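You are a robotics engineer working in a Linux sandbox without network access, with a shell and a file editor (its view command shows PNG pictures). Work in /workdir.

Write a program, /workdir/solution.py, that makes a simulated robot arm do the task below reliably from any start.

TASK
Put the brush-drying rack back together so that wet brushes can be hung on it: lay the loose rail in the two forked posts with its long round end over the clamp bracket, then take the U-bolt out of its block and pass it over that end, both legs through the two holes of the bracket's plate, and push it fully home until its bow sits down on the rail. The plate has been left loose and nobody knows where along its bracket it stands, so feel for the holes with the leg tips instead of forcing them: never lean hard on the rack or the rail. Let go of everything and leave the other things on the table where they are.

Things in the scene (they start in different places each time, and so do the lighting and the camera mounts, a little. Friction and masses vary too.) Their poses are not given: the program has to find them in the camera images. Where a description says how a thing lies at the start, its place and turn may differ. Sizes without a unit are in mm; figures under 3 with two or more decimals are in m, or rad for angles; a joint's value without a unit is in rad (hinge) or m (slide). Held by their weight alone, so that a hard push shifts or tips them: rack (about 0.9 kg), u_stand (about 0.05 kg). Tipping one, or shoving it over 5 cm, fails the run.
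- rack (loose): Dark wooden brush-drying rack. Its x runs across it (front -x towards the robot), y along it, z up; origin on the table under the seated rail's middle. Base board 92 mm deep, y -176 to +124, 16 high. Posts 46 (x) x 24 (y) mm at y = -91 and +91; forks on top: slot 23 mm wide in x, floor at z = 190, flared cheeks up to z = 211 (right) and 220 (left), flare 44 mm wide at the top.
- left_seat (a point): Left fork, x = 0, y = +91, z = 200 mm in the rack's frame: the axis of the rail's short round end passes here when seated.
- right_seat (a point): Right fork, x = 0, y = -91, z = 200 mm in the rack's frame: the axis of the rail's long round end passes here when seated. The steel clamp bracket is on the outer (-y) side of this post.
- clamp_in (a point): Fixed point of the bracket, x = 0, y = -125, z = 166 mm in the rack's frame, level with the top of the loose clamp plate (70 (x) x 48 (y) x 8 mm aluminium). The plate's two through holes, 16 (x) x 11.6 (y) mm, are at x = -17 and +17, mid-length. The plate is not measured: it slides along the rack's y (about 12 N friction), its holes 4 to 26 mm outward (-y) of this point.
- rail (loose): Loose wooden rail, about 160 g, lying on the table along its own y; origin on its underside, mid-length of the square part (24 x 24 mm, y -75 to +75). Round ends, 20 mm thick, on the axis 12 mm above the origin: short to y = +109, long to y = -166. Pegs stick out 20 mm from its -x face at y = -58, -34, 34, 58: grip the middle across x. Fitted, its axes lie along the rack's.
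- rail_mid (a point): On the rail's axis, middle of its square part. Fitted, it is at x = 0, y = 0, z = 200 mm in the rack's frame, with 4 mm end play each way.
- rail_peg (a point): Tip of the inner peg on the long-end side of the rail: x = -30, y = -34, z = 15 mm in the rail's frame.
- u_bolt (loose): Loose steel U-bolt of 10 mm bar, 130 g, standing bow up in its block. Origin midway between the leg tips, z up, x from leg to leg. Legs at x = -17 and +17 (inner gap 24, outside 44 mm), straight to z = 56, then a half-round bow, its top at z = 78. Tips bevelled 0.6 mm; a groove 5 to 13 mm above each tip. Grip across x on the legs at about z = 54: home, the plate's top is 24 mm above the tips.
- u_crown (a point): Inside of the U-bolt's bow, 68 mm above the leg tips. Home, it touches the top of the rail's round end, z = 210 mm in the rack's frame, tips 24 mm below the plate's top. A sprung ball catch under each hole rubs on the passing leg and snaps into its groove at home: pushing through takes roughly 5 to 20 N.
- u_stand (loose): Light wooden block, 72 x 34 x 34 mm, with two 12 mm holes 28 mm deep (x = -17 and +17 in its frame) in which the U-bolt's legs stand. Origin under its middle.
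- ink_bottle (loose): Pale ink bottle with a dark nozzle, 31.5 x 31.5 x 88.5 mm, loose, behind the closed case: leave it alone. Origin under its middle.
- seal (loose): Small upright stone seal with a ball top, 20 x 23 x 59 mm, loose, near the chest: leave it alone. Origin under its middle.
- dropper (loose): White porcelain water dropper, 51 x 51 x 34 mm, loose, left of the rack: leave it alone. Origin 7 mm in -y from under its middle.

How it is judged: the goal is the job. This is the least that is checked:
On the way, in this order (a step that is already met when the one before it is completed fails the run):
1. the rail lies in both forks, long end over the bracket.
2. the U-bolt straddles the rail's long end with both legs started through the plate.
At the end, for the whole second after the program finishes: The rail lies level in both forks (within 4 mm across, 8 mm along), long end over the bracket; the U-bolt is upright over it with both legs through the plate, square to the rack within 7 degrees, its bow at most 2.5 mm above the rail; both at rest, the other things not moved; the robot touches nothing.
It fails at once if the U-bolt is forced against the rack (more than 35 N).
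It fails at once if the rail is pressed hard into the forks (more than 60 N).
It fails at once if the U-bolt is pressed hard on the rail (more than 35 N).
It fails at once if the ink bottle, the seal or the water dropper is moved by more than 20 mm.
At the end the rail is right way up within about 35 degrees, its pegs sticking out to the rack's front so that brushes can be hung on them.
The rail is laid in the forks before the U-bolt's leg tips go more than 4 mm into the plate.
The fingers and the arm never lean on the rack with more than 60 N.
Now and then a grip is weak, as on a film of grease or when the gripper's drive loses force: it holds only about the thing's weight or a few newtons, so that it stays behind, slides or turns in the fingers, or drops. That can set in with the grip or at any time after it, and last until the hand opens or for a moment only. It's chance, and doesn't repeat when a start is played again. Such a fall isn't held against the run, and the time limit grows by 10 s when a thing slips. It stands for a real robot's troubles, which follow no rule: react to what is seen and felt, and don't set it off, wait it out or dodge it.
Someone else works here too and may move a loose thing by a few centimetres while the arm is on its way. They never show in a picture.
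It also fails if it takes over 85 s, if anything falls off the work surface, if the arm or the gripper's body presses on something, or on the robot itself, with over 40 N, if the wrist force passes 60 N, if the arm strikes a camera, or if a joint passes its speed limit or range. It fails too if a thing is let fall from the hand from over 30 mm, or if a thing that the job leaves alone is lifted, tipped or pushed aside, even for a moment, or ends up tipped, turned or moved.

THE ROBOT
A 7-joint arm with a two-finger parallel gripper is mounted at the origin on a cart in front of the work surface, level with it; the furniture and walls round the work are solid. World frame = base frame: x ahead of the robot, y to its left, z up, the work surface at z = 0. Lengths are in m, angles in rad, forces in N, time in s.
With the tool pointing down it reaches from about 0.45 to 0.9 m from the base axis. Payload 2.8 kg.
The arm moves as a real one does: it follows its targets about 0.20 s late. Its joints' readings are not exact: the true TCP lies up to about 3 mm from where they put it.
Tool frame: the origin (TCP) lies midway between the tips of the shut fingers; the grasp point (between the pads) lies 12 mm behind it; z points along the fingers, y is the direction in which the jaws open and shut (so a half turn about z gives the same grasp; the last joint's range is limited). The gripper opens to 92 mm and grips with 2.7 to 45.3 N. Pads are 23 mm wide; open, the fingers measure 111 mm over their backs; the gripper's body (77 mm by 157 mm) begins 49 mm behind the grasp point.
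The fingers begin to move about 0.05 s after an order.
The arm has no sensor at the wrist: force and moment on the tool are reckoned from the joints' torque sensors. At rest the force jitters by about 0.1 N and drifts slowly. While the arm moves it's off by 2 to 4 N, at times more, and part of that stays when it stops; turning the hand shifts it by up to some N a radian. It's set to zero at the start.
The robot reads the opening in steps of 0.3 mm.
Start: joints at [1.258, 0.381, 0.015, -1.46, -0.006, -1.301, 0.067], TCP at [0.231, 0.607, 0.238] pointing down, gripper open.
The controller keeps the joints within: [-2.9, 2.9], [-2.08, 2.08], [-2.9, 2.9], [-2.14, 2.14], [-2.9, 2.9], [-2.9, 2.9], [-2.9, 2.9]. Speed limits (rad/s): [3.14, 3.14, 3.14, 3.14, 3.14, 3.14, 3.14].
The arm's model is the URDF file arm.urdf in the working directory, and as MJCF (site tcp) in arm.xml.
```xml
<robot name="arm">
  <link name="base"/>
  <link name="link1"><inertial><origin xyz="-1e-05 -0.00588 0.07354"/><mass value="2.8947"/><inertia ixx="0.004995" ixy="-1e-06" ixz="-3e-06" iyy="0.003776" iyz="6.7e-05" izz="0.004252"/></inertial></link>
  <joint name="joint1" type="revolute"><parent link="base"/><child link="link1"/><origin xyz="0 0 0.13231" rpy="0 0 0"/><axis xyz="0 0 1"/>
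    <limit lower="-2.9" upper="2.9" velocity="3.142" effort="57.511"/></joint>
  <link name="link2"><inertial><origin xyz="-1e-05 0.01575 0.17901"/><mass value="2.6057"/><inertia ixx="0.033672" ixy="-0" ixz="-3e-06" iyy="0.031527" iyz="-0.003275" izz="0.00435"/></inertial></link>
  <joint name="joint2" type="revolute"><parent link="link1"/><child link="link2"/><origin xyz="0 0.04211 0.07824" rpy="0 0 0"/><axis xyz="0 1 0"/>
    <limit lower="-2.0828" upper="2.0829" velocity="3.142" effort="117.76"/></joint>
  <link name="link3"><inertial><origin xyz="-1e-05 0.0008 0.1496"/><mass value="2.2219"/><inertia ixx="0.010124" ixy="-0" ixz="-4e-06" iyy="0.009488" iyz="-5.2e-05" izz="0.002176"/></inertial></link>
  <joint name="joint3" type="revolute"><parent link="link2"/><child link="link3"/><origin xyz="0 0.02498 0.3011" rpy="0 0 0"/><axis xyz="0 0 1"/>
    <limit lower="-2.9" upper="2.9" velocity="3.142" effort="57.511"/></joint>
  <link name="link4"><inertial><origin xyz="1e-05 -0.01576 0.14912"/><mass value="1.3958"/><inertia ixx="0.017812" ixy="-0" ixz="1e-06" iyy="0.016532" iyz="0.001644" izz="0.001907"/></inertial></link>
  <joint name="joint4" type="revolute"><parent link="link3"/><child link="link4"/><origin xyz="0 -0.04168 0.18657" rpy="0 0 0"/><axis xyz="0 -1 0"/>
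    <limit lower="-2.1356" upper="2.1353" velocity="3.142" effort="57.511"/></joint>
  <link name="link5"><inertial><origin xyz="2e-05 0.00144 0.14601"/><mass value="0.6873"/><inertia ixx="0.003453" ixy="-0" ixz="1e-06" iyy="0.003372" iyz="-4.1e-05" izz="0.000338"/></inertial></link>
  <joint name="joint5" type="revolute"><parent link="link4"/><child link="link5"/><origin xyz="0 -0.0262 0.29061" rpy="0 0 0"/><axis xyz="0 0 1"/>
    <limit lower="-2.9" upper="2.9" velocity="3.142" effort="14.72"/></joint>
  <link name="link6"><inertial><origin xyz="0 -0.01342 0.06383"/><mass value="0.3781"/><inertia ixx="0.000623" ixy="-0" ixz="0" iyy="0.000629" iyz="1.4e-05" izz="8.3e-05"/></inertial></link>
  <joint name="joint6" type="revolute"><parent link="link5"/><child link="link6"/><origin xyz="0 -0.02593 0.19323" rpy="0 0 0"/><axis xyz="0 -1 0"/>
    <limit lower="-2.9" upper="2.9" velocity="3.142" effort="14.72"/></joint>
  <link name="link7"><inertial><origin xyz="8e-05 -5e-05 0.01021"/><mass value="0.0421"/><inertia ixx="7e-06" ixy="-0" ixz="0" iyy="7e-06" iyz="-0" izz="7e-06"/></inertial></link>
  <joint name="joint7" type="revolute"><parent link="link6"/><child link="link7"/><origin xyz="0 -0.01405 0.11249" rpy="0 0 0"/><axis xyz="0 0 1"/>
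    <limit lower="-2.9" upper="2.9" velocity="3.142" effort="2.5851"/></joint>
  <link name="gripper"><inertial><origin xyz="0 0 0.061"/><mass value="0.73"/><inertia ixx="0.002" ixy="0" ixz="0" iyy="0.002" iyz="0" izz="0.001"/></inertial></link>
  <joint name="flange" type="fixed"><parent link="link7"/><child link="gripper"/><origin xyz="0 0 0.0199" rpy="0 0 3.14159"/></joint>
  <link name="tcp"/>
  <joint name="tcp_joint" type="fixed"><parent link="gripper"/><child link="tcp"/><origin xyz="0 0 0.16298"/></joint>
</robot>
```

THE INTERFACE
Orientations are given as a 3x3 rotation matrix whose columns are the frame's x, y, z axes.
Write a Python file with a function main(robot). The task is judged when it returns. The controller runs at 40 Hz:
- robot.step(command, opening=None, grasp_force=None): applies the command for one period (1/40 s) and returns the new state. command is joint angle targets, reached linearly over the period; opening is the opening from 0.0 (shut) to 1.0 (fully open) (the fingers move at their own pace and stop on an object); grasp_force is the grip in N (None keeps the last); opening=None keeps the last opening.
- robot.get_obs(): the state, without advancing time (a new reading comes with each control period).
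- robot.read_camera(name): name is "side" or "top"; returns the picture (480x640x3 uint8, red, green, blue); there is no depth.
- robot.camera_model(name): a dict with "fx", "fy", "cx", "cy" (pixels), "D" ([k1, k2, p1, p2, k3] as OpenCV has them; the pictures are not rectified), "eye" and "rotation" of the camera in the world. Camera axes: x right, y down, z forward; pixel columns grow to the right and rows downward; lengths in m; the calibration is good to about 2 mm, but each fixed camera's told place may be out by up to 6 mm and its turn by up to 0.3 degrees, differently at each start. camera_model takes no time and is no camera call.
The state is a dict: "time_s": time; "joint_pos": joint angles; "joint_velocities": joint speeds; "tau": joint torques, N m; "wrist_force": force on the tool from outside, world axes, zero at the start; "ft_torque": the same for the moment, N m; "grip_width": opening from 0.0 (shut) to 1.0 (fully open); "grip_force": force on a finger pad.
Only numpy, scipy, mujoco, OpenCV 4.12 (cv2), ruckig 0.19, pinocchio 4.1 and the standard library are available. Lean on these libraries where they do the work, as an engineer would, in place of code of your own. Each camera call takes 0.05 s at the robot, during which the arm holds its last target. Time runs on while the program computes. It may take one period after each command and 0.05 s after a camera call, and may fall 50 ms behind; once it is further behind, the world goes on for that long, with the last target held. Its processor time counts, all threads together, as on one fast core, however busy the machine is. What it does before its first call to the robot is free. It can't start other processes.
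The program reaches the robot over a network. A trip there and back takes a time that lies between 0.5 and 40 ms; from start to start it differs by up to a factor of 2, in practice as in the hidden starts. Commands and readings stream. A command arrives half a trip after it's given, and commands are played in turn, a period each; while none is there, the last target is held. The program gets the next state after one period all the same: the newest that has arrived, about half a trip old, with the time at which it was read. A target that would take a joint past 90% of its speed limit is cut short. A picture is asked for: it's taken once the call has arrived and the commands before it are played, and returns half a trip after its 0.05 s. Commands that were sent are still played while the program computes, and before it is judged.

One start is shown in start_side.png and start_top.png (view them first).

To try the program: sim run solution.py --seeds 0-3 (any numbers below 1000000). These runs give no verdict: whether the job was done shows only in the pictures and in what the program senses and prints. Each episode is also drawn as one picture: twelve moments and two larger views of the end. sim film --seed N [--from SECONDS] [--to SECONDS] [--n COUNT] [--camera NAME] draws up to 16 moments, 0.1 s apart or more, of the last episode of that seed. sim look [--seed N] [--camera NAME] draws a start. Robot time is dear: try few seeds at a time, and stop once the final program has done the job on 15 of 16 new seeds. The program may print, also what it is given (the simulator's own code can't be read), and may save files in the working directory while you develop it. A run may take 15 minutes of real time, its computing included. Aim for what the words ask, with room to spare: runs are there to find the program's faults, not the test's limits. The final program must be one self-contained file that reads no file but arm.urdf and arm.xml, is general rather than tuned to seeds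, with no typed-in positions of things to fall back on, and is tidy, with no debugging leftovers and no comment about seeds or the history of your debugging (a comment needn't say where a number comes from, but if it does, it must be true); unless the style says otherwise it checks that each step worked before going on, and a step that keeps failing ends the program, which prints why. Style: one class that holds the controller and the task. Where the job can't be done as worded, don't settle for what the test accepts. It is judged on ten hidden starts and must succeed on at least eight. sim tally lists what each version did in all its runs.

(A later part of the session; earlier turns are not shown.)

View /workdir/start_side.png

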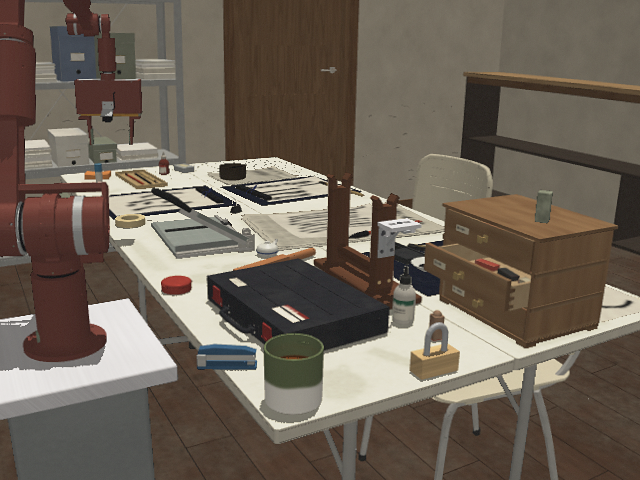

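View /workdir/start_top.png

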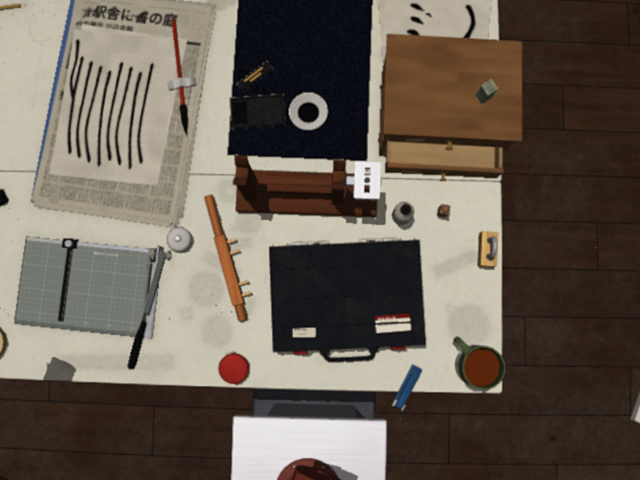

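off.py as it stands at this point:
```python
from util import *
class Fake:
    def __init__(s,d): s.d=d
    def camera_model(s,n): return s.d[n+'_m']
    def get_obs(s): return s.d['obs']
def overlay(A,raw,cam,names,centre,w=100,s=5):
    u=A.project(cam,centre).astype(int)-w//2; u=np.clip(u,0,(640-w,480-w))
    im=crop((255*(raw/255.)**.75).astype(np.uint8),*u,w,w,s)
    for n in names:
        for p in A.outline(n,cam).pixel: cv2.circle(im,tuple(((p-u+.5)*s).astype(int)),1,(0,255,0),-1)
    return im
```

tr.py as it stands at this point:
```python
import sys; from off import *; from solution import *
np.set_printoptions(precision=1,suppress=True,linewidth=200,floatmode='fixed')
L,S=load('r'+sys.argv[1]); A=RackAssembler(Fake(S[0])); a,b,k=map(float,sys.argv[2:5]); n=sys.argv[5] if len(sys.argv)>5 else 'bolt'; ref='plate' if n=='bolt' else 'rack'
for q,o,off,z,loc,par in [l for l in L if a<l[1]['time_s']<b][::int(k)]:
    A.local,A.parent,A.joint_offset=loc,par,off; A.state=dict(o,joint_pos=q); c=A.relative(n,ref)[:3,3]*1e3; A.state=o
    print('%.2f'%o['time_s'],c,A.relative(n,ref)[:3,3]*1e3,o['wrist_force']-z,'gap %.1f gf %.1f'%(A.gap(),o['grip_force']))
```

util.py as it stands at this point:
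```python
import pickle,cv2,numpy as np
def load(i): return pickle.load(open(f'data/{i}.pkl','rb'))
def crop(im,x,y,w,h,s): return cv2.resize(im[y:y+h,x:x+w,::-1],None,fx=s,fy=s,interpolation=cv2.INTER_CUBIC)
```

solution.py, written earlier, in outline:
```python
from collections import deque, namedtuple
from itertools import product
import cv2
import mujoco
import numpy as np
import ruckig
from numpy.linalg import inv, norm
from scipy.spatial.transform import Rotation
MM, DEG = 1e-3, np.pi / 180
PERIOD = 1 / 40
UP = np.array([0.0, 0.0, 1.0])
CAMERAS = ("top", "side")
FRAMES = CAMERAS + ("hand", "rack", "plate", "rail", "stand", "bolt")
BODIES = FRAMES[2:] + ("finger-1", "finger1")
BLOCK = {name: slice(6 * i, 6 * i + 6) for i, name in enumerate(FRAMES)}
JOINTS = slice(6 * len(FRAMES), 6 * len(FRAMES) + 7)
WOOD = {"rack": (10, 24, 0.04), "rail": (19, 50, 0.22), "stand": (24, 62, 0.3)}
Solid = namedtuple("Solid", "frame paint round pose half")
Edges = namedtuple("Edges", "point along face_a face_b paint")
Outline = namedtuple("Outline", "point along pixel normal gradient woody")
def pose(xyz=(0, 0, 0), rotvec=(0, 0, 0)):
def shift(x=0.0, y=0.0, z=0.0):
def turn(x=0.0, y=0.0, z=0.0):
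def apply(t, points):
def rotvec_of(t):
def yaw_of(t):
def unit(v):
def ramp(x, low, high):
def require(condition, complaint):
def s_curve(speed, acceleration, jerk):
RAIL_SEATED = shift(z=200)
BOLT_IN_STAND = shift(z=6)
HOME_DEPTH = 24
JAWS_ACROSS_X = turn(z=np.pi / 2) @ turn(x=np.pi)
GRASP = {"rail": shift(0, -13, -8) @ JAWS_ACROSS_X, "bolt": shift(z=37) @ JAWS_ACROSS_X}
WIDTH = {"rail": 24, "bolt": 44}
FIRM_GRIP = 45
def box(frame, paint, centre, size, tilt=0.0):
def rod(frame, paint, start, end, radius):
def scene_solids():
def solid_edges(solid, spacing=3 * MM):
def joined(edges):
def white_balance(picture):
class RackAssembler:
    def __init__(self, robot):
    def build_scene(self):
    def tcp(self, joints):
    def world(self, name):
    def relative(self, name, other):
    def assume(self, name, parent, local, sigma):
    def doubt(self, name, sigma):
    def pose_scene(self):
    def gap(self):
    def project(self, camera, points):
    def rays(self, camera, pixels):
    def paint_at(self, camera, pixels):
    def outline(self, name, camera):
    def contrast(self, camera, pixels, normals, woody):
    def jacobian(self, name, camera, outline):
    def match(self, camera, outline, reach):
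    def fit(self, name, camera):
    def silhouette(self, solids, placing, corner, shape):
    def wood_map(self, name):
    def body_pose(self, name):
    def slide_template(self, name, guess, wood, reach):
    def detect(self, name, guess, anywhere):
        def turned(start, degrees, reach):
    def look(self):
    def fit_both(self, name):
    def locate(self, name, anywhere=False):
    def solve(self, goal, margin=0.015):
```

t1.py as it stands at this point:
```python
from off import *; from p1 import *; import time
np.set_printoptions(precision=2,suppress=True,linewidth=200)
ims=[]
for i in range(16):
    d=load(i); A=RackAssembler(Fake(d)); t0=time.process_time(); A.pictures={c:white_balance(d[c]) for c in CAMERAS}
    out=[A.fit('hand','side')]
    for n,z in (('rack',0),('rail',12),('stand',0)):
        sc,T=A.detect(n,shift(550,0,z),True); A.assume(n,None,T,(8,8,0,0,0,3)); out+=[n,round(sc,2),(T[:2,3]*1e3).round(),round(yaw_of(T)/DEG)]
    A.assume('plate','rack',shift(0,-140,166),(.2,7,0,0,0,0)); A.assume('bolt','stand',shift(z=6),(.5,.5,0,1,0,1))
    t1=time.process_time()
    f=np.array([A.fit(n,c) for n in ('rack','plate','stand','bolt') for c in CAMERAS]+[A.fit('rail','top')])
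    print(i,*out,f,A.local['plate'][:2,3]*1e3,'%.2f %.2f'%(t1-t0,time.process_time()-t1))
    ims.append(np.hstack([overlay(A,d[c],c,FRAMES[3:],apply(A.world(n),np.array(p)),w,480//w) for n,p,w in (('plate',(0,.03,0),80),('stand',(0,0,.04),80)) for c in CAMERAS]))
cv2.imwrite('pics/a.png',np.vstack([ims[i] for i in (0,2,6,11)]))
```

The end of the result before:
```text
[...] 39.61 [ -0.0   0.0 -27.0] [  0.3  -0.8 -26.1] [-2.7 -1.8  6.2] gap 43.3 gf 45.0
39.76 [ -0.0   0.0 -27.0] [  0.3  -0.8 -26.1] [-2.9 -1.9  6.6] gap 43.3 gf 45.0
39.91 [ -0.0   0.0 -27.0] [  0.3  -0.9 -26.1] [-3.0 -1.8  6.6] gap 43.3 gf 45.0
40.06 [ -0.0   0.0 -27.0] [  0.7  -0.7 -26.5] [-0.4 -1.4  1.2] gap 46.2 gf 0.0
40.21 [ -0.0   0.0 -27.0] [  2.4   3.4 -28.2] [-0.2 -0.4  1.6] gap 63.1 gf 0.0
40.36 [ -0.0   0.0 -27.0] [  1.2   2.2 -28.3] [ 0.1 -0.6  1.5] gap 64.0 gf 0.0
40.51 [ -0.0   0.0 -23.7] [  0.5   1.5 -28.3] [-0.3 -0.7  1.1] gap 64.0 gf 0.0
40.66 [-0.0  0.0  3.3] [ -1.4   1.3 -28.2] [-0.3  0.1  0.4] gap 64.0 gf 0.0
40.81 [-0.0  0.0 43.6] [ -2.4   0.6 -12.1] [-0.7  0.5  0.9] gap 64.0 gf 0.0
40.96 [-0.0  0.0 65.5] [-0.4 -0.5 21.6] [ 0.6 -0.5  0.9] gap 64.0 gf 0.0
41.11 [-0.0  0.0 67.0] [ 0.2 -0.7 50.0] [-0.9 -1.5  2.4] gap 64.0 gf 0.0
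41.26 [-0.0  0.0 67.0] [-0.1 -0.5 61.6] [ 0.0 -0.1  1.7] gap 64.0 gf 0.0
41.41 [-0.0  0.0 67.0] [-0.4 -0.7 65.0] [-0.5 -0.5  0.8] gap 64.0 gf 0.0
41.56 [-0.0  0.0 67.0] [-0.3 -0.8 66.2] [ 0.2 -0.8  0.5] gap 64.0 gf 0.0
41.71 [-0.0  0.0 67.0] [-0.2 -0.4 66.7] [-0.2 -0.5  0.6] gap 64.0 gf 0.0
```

```bash
cd /workdir; cat > ov.py <<'E'
import sys; from off import *; from solution import *
# args: seed:look:cam:frame[:w]
ims=[]
for a in sys.argv[1:]:
    s,i,c,n,*w=a.split(':'); L,S=load('r'+s); i=int(i); d=S[i]; A=RackAssembler(Fake(S[0])); w=int(w[0]) if w else 120
    nx=[l for l in L if l[1]['time_s']>d['obs']['time_s']]; l=nx[0] if nx else L[-1]
    A.local,A.parent,A.joint_offset=l[4],l[5],l[2]; A.state=d['obs']
    im=overlay(A,d[c],c,FRAMES[2:],apply(A.world(n),np.array([0,-.02*(n=='rail'),.04*(n=='bolt')])),w,600//w); cv2.putText(im,a,(5,20),0,.6,(255,255,0),2); ims.append(im)
while len(ims)%3: ims.append(ims[0]*0)
cv2.imwrite('pics/a.png',np.vstack([np.hstack(ims[i:i+3]) for i in range(0,len(ims),3)]))
E
python ov.py 2:3:top:rail:200 2:3:side:rail 2:4:top:rail:200 2:4:side:rail 2:6:side:bolt:75 2:7:side:bolt:75 2:8:side:rail 1:7:side:rail 0:5:side:bolt:75; python tr.py 0 33 39 8;python tr.py 1 33 39 8
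```

View /workdir/pics/a.png

View /workdir/pics/film_23_2.png

```text
33.02 [-0.0  0.0 -7.8] [ 0.1 -0.4 -6.9] [-1.1 -1.3  1.5] gap 43.3 gf 45.0
33.23 [-0.0  0.0 -8.6] [ 0.2 -0.3 -7.7] [-0.6 -1.6  1.5] gap 43.3 gf 45.0
33.42 [-0.0  0.0 -9.4] [ 0.2 -0.3 -8.5] [-0.1 -1.4  1.6] gap 43.3 gf 45.0
33.62 [ -0.0   0.0 -10.2] [ 0.2 -0.3 -9.3] [-0.4 -1.2  0.7] gap 43.3 gf 45.0
33.83 [ -0.0   0.0 -11.0] [  0.2  -0.3 -10.1] [-0.2 -1.3  0.9] gap 43.3 gf 45.0
34.02 [ -0.0   0.0 -11.8] [  0.2  -0.2 -10.9] [-0.6 -2.0  1.0] gap 43.3 gf 45.0
34.23 [ -0.0   0.0 -12.6] [  0.1  -0.2 -11.5] [-0.6 -1.8  1.6] gap 43.3 gf 45.0
34.42 [ -0.0   0.0 -13.4] [ -0.7  -0.1 -12.3] [ 0.1 -2.3  2.1] gap 43.3 gf 45.0
34.62 [ -0.0   0.0 -14.2] [ -0.8  -0.4 -13.1] [-1.4 -1.5  3.5] gap 43.3 gf 45.0
34.83 [ -0.0   0.0 -15.0] [ -0.3  -0.3 -13.8] [-1.1 -1.4  3.8] gap 43.3 gf 45.0
35.02 [ -0.0   0.0 -15.8] [ -0.0  -0.3 -14.8] [-1.1 -1.2  3.1] gap 43.3 gf 45.0
35.23 [ -0.0   0.0 -16.6] [  0.2  -0.3 -15.6] [-0.7 -1.4  2.9] gap 43.3 gf 45.0
35.42 [ -0.0   0.0 -17.4] [  0.3  -0.3 -16.1] [-0.9 -2.1  3.7] gap 43.3 gf 45.0
35.62 [ -0.0   0.0 -18.2] [  0.1  -0.3 -17.3] [-0.6 -2.2  3.0] gap 43.3 gf 45.0
35.83 [ -0.0   0.0 -19.0] [ -0.1  -0.3 -18.9] [-1.3 -2.4  0.9] gap 43.3 gf 45.0
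36.02 [ -0.0   0.0 -19.8] [ -0.1  -0.3 -19.9] [-0.9 -2.7  0.5] gap 43.3 gf 45.0
36.23 [ -0.0   0.0 -20.6] [ -0.1  -0.3 -20.0] [-0.5 -2.4  0.5] gap 43.3 gf 45.0
36.42 [ -0.0   0.0 -21.4] [ -0.2  -0.3 -20.8] [-1.2 -2.4 -0.6] gap 43.3 gf 45.0
36.62 [ -0.0   0.0 -22.2] [ -0.2  -0.3 -21.2] [-1.3 -2.0  0.0] gap 43.3 gf 45.0
36.83 [ -0.0   0.0 -23.0] [ -0.1  -0.3 -21.9] [-1.0 -2.2  1.0] gap 43.3 gf 45.0
37.02 [ -0.0   0.0 -23.8] [  0.0  -0.3 -22.6] [-0.6 -1.9  0.7] gap 43.3 gf 45.0
37.23 [ -0.0   0.0 -24.6] [  0.0  -0.4 -23.0] [-1.1 -2.1  3.4] gap 43.3 gf 45.0
37.42 [ -0.0   0.0 -25.4] [  0.1  -0.5 -23.8] [-0.9 -2.5  4.4] gap 43.3 gf 45.0
37.62 [ -0.0   0.0 -26.2] [  0.1  -0.6 -24.6] [-1.6 -2.6  5.7] gap 43.3 gf 45.0
37.83 [ -0.0   0.0 -27.0] [  0.1  -0.5 -25.3] [-2.5 -2.9  7.4] gap 43.3 gf 45.0
38.02 [ -0.0   0.0 -27.0] [  0.3  -0.5 -26.0] [-2.5 -2.6  7.5] gap 43.3 gf 45.0
38.23 [ -0.0   0.0 -27.0] [  0.3  -0.5 -26.3] [-1.8 -3.5  6.6] gap 43.3 gf 45.0
38.42 [ -0.0   0.0 -27.0] [  0.3  -0.4 -26.5] [-0.9 -3.7  7.1] gap 43.3 gf 45.0
38.62 [ -0.0   0.0 -27.0] [  1.5   8.5 -29.1] [-0.7 -0.8  0.7] gap 63.1 gf 0.0
38.83 [ -0.0   0.0 -27.0] [  1.7   6.9 -29.2] [-0.0 -0.4  0.8] gap 64.0 gf 0.0
33.02 [-0.0  0.0 -6.3] [-0.0  0.0 -5.7] [-1.5 -1.2  1.2] gap 43.0 gf 45.0
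33.23 [-0.0  0.0 -7.1] [-0.0  0.0 -6.3] [-1.6 -1.2  1.3] gap 43.0 gf 45.0
33.42 [-0.0  0.0 -7.9] [-0.0 -0.1 -7.1] [-1.4 -1.4  0.9] gap 43.0 gf 45.0
33.62 [-0.0  0.0 -8.7] [-0.0 -0.1 -7.9] [-1.8 -1.3  0.9] gap 43.0 gf 45.0
33.83 [-0.0  0.0 -9.5] [-0.0 -0.1 -8.7] [-1.3 -1.1  0.7] gap 43.0 gf 45.0
34.02 [ -0.0   0.0 -10.3] [-0.0 -0.1 -9.5] [-0.8 -1.7  0.4] gap 43.0 gf 45.0
34.23 [ -0.0   0.0 -11.1] [ -0.0  -0.1 -10.3] [-0.7 -1.3  0.7] gap 43.0 gf 45.0
34.42 [ -0.0   0.0 -11.9] [ -0.0  -0.1 -11.1] [-1.1 -1.6  1.0] gap 43.0 gf 45.0
34.62 [ -0.0   0.0 -12.7] [ -0.0  -0.1 -11.8] [-1.0 -1.5  1.8] gap 43.0 gf 45.0
34.83 [ -0.0   0.0 -13.5] [ -0.1  -0.2 -12.5] [-0.9 -1.7  1.4] gap 43.0 gf 45.0
35.02 [ -0.0   0.0 -14.3] [ -0.2  -0.3 -13.4] [-1.8 -1.6  2.1] gap 43.0 gf 45.0
35.23 [ -0.0   0.0 -15.1] [ -0.5  -0.7 -14.1] [-2.5 -0.8  3.3] gap 43.0 gf 45.0
35.42 [ -0.0   0.0 -15.9] [ -0.5  -1.2 -14.7] [-2.8 -1.7  3.3] gap 43.0 gf 45.0
35.62 [ -0.0   0.0 -16.7] [ -0.3  -1.1 -15.6] [-2.3 -2.0  3.6] gap 43.0 gf 45.0
35.83 [ -0.0   0.0 -17.5] [ -0.1  -1.0 -16.2] [-2.6 -1.6  4.7] gap 43.0 gf 45.0
36.02 [ -0.0   0.0 -18.3] [ -0.1  -0.9 -17.2] [-2.0 -2.2  4.7] gap 43.0 gf 45.0
36.23 [ -0.0   0.0 -19.1] [ -0.4  -0.0 -19.2] [-1.5 -1.4  0.6] gap 43.0 gf 45.0
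36.42 [ -0.0   0.0 -19.9] [ -0.5  -0.0 -19.9] [-1.6 -2.1  0.2] gap 43.0 gf 45.0
36.62 [ -0.0   0.0 -20.7] [ -0.3  -0.0 -20.2] [-1.9 -2.3  0.3] gap 43.0 gf 45.0
36.83 [ -0.0   0.0 -21.5] [ -0.3   0.1 -20.8] [-1.8 -2.4 -0.1] gap 43.0 gf 45.0
37.02 [ -0.0   0.0 -22.3] [ -0.3   0.3 -21.6] [-2.2 -2.3  0.5] gap 43.0 gf 45.0
37.23 [ -0.0   0.0 -23.1] [  0.1   0.4 -22.2] [-2.2 -2.0  0.8] gap 43.0 gf 45.0
37.42 [ -0.0   0.0 -23.9] [  0.2   0.3 -22.8] [-2.0 -1.6  1.0] gap 43.0 gf 45.0
37.62 [ -0.0   0.0 -24.7] [  0.3   0.3 -23.3] [-2.4 -1.6  3.0] gap 43.0 gf 45.0
37.83 [ -0.0   0.0 -25.5] [  0.5   0.1 -23.8] [-2.8 -1.6  4.5] gap 43.0 gf 45.0
38.02 [ -0.0   0.0 -26.3] [  0.4  -0.3 -24.7] [-2.7 -1.5  5.3] gap 43.0 gf 45.0
38.23 [ -0.0   0.0 -27.0] [  0.3  -0.6 -25.6] [-1.7 -1.6  5.9] gap 43.0 gf 45.0
38.42 [ -0.0   0.0 -27.0] [  0.1  -0.7 -26.2] [-1.2 -2.6  6.6] gap 43.0 gf 45.0
38.62 [ -0.0   0.0 -27.0] [  0.2  -0.7 -26.4] [-1.2 -2.2  6.7] gap 43.0 gf 45.0
38.83 [ -0.0   0.0 -27.0] [  0.4  -0.6 -26.6] [ 0.5 -1.3  2.4] gap 44.9 gf 0.0
```

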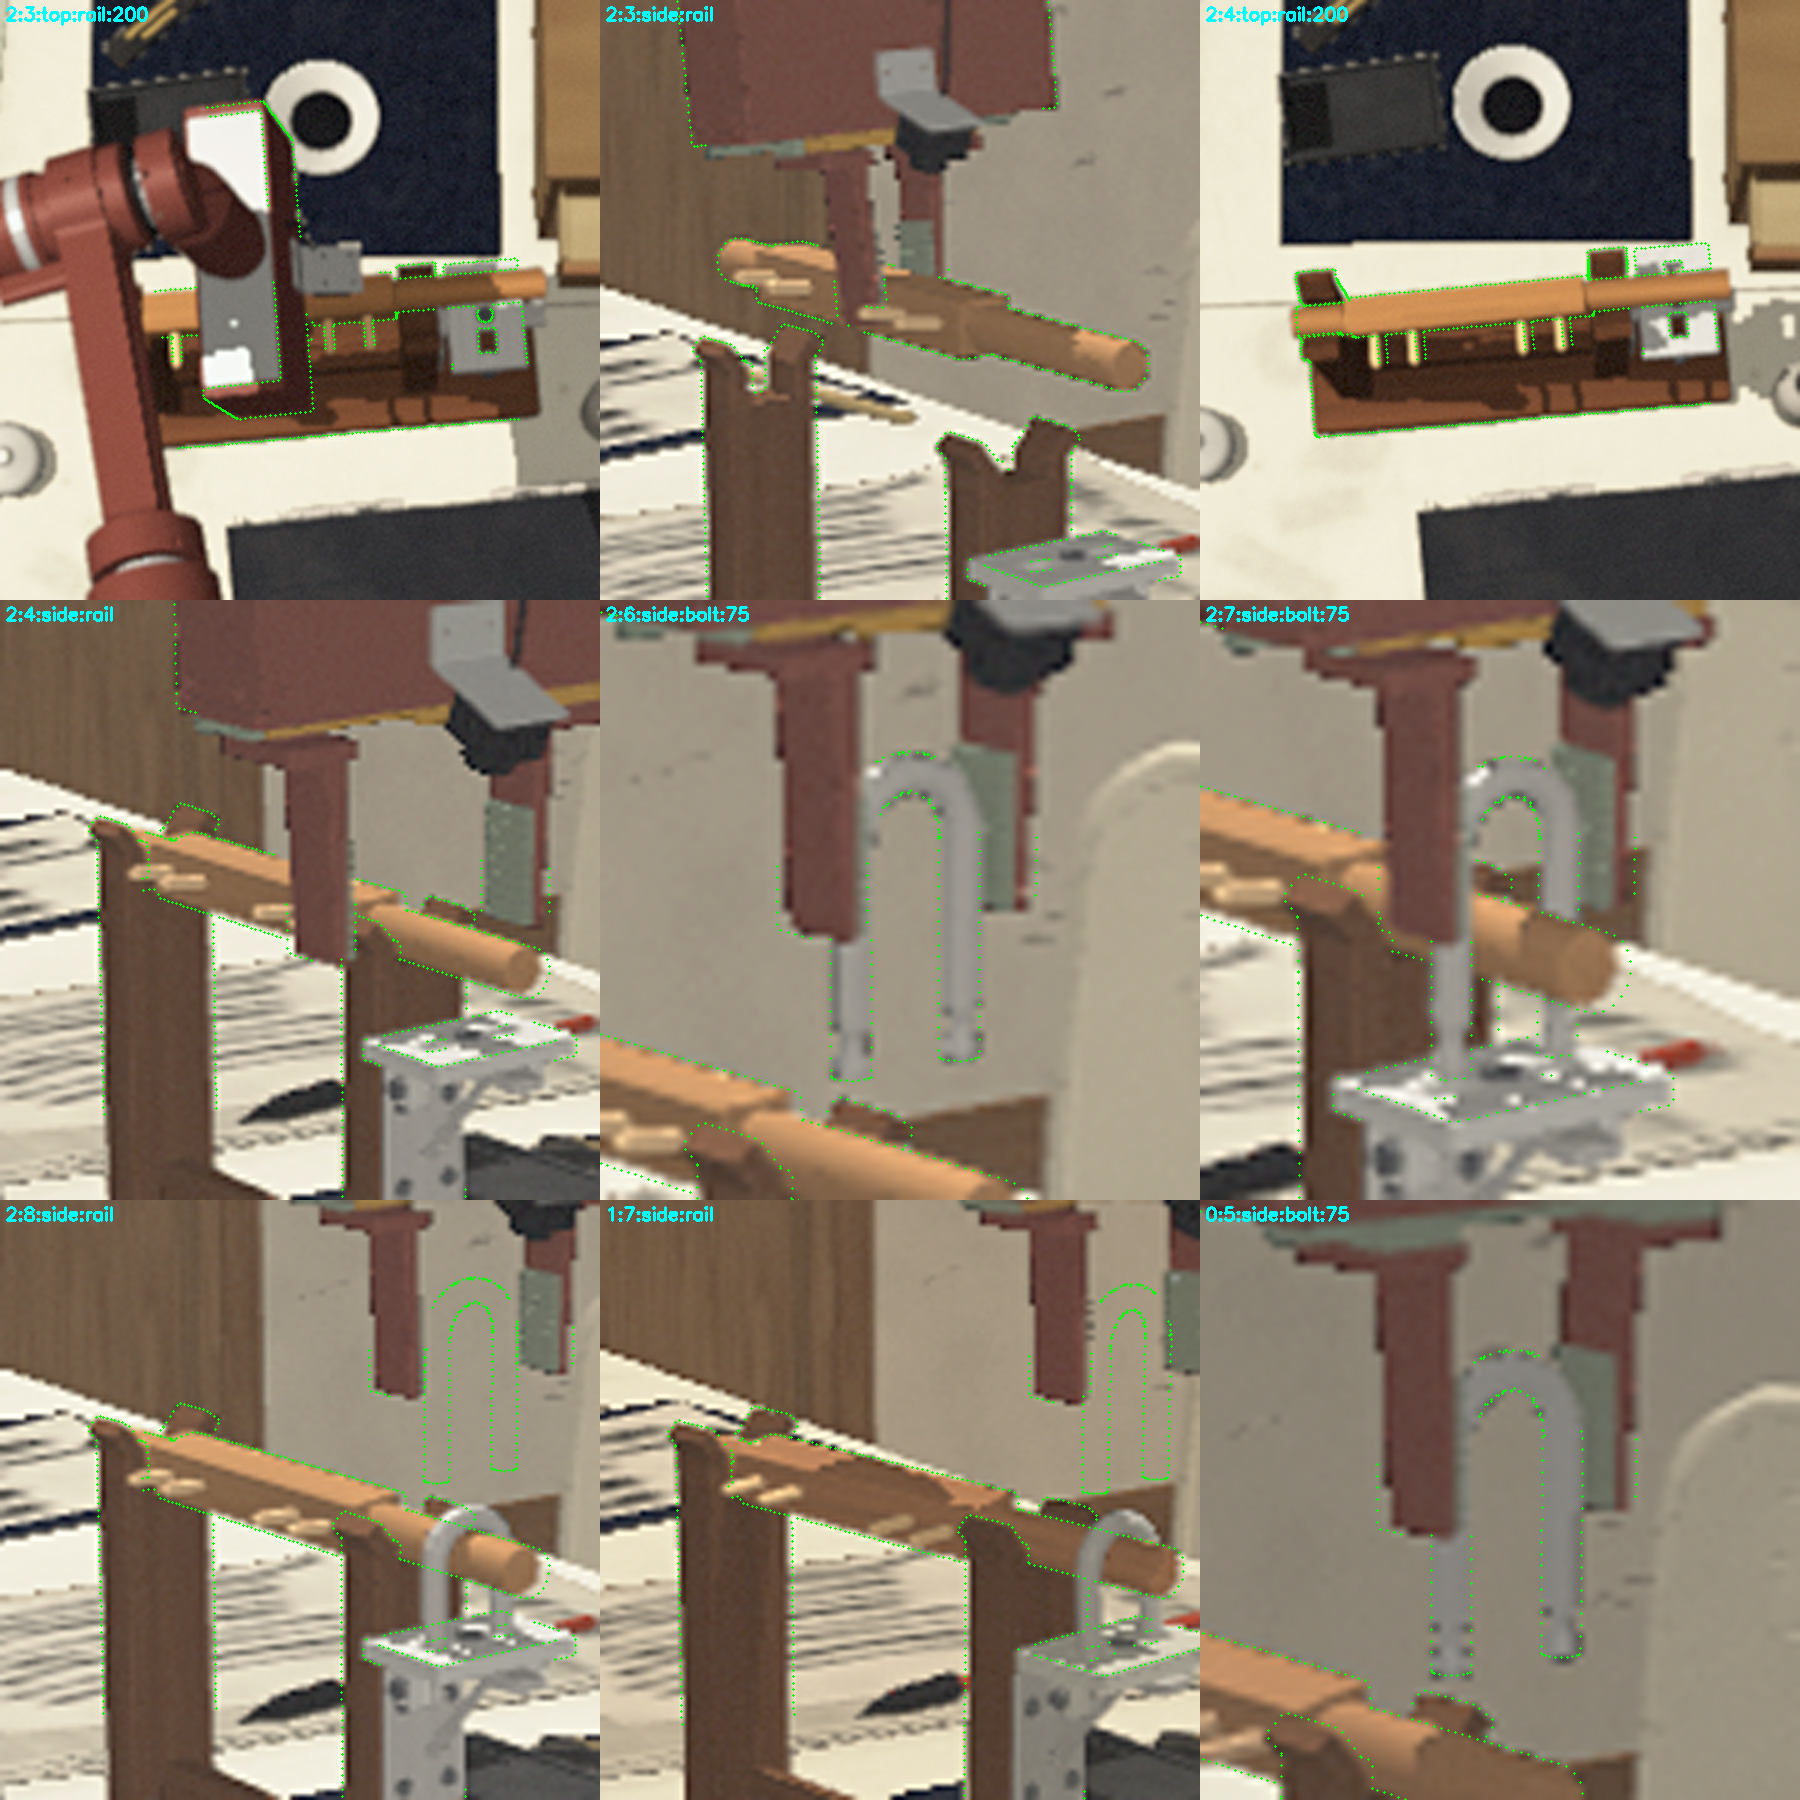

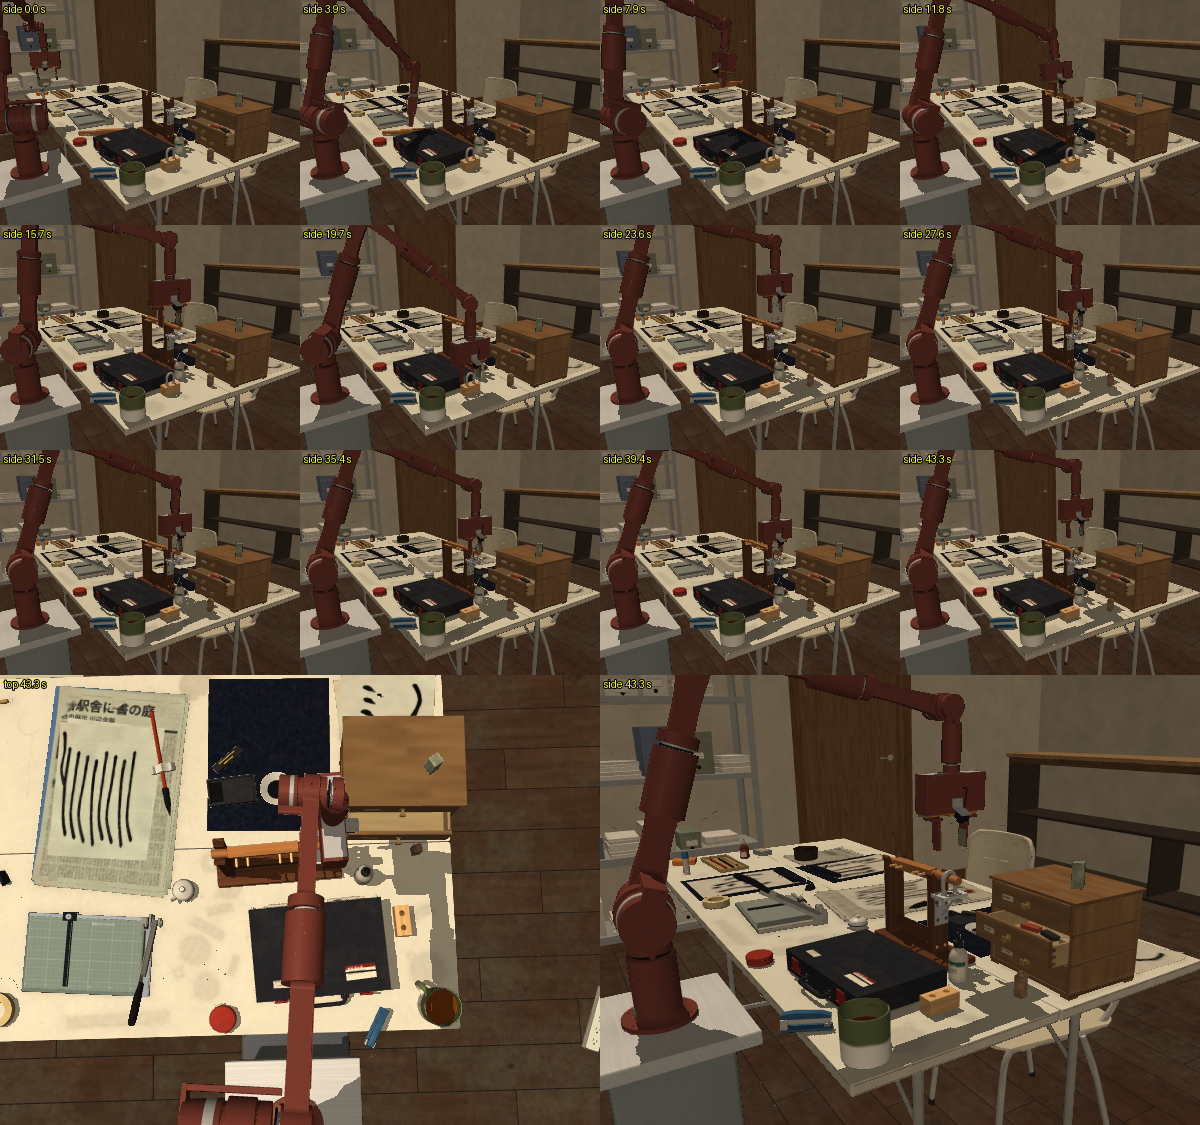

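```bash
cd /workdir; python - <<'E'
from util import *
d=load(15)
cv2.imwrite('pics/a.png',np.hstack([crop(d['top'],370,110,150,150,6),crop(d['side'],390,210,150,150,6)]))
E
```

View /workdir/pics/a.png

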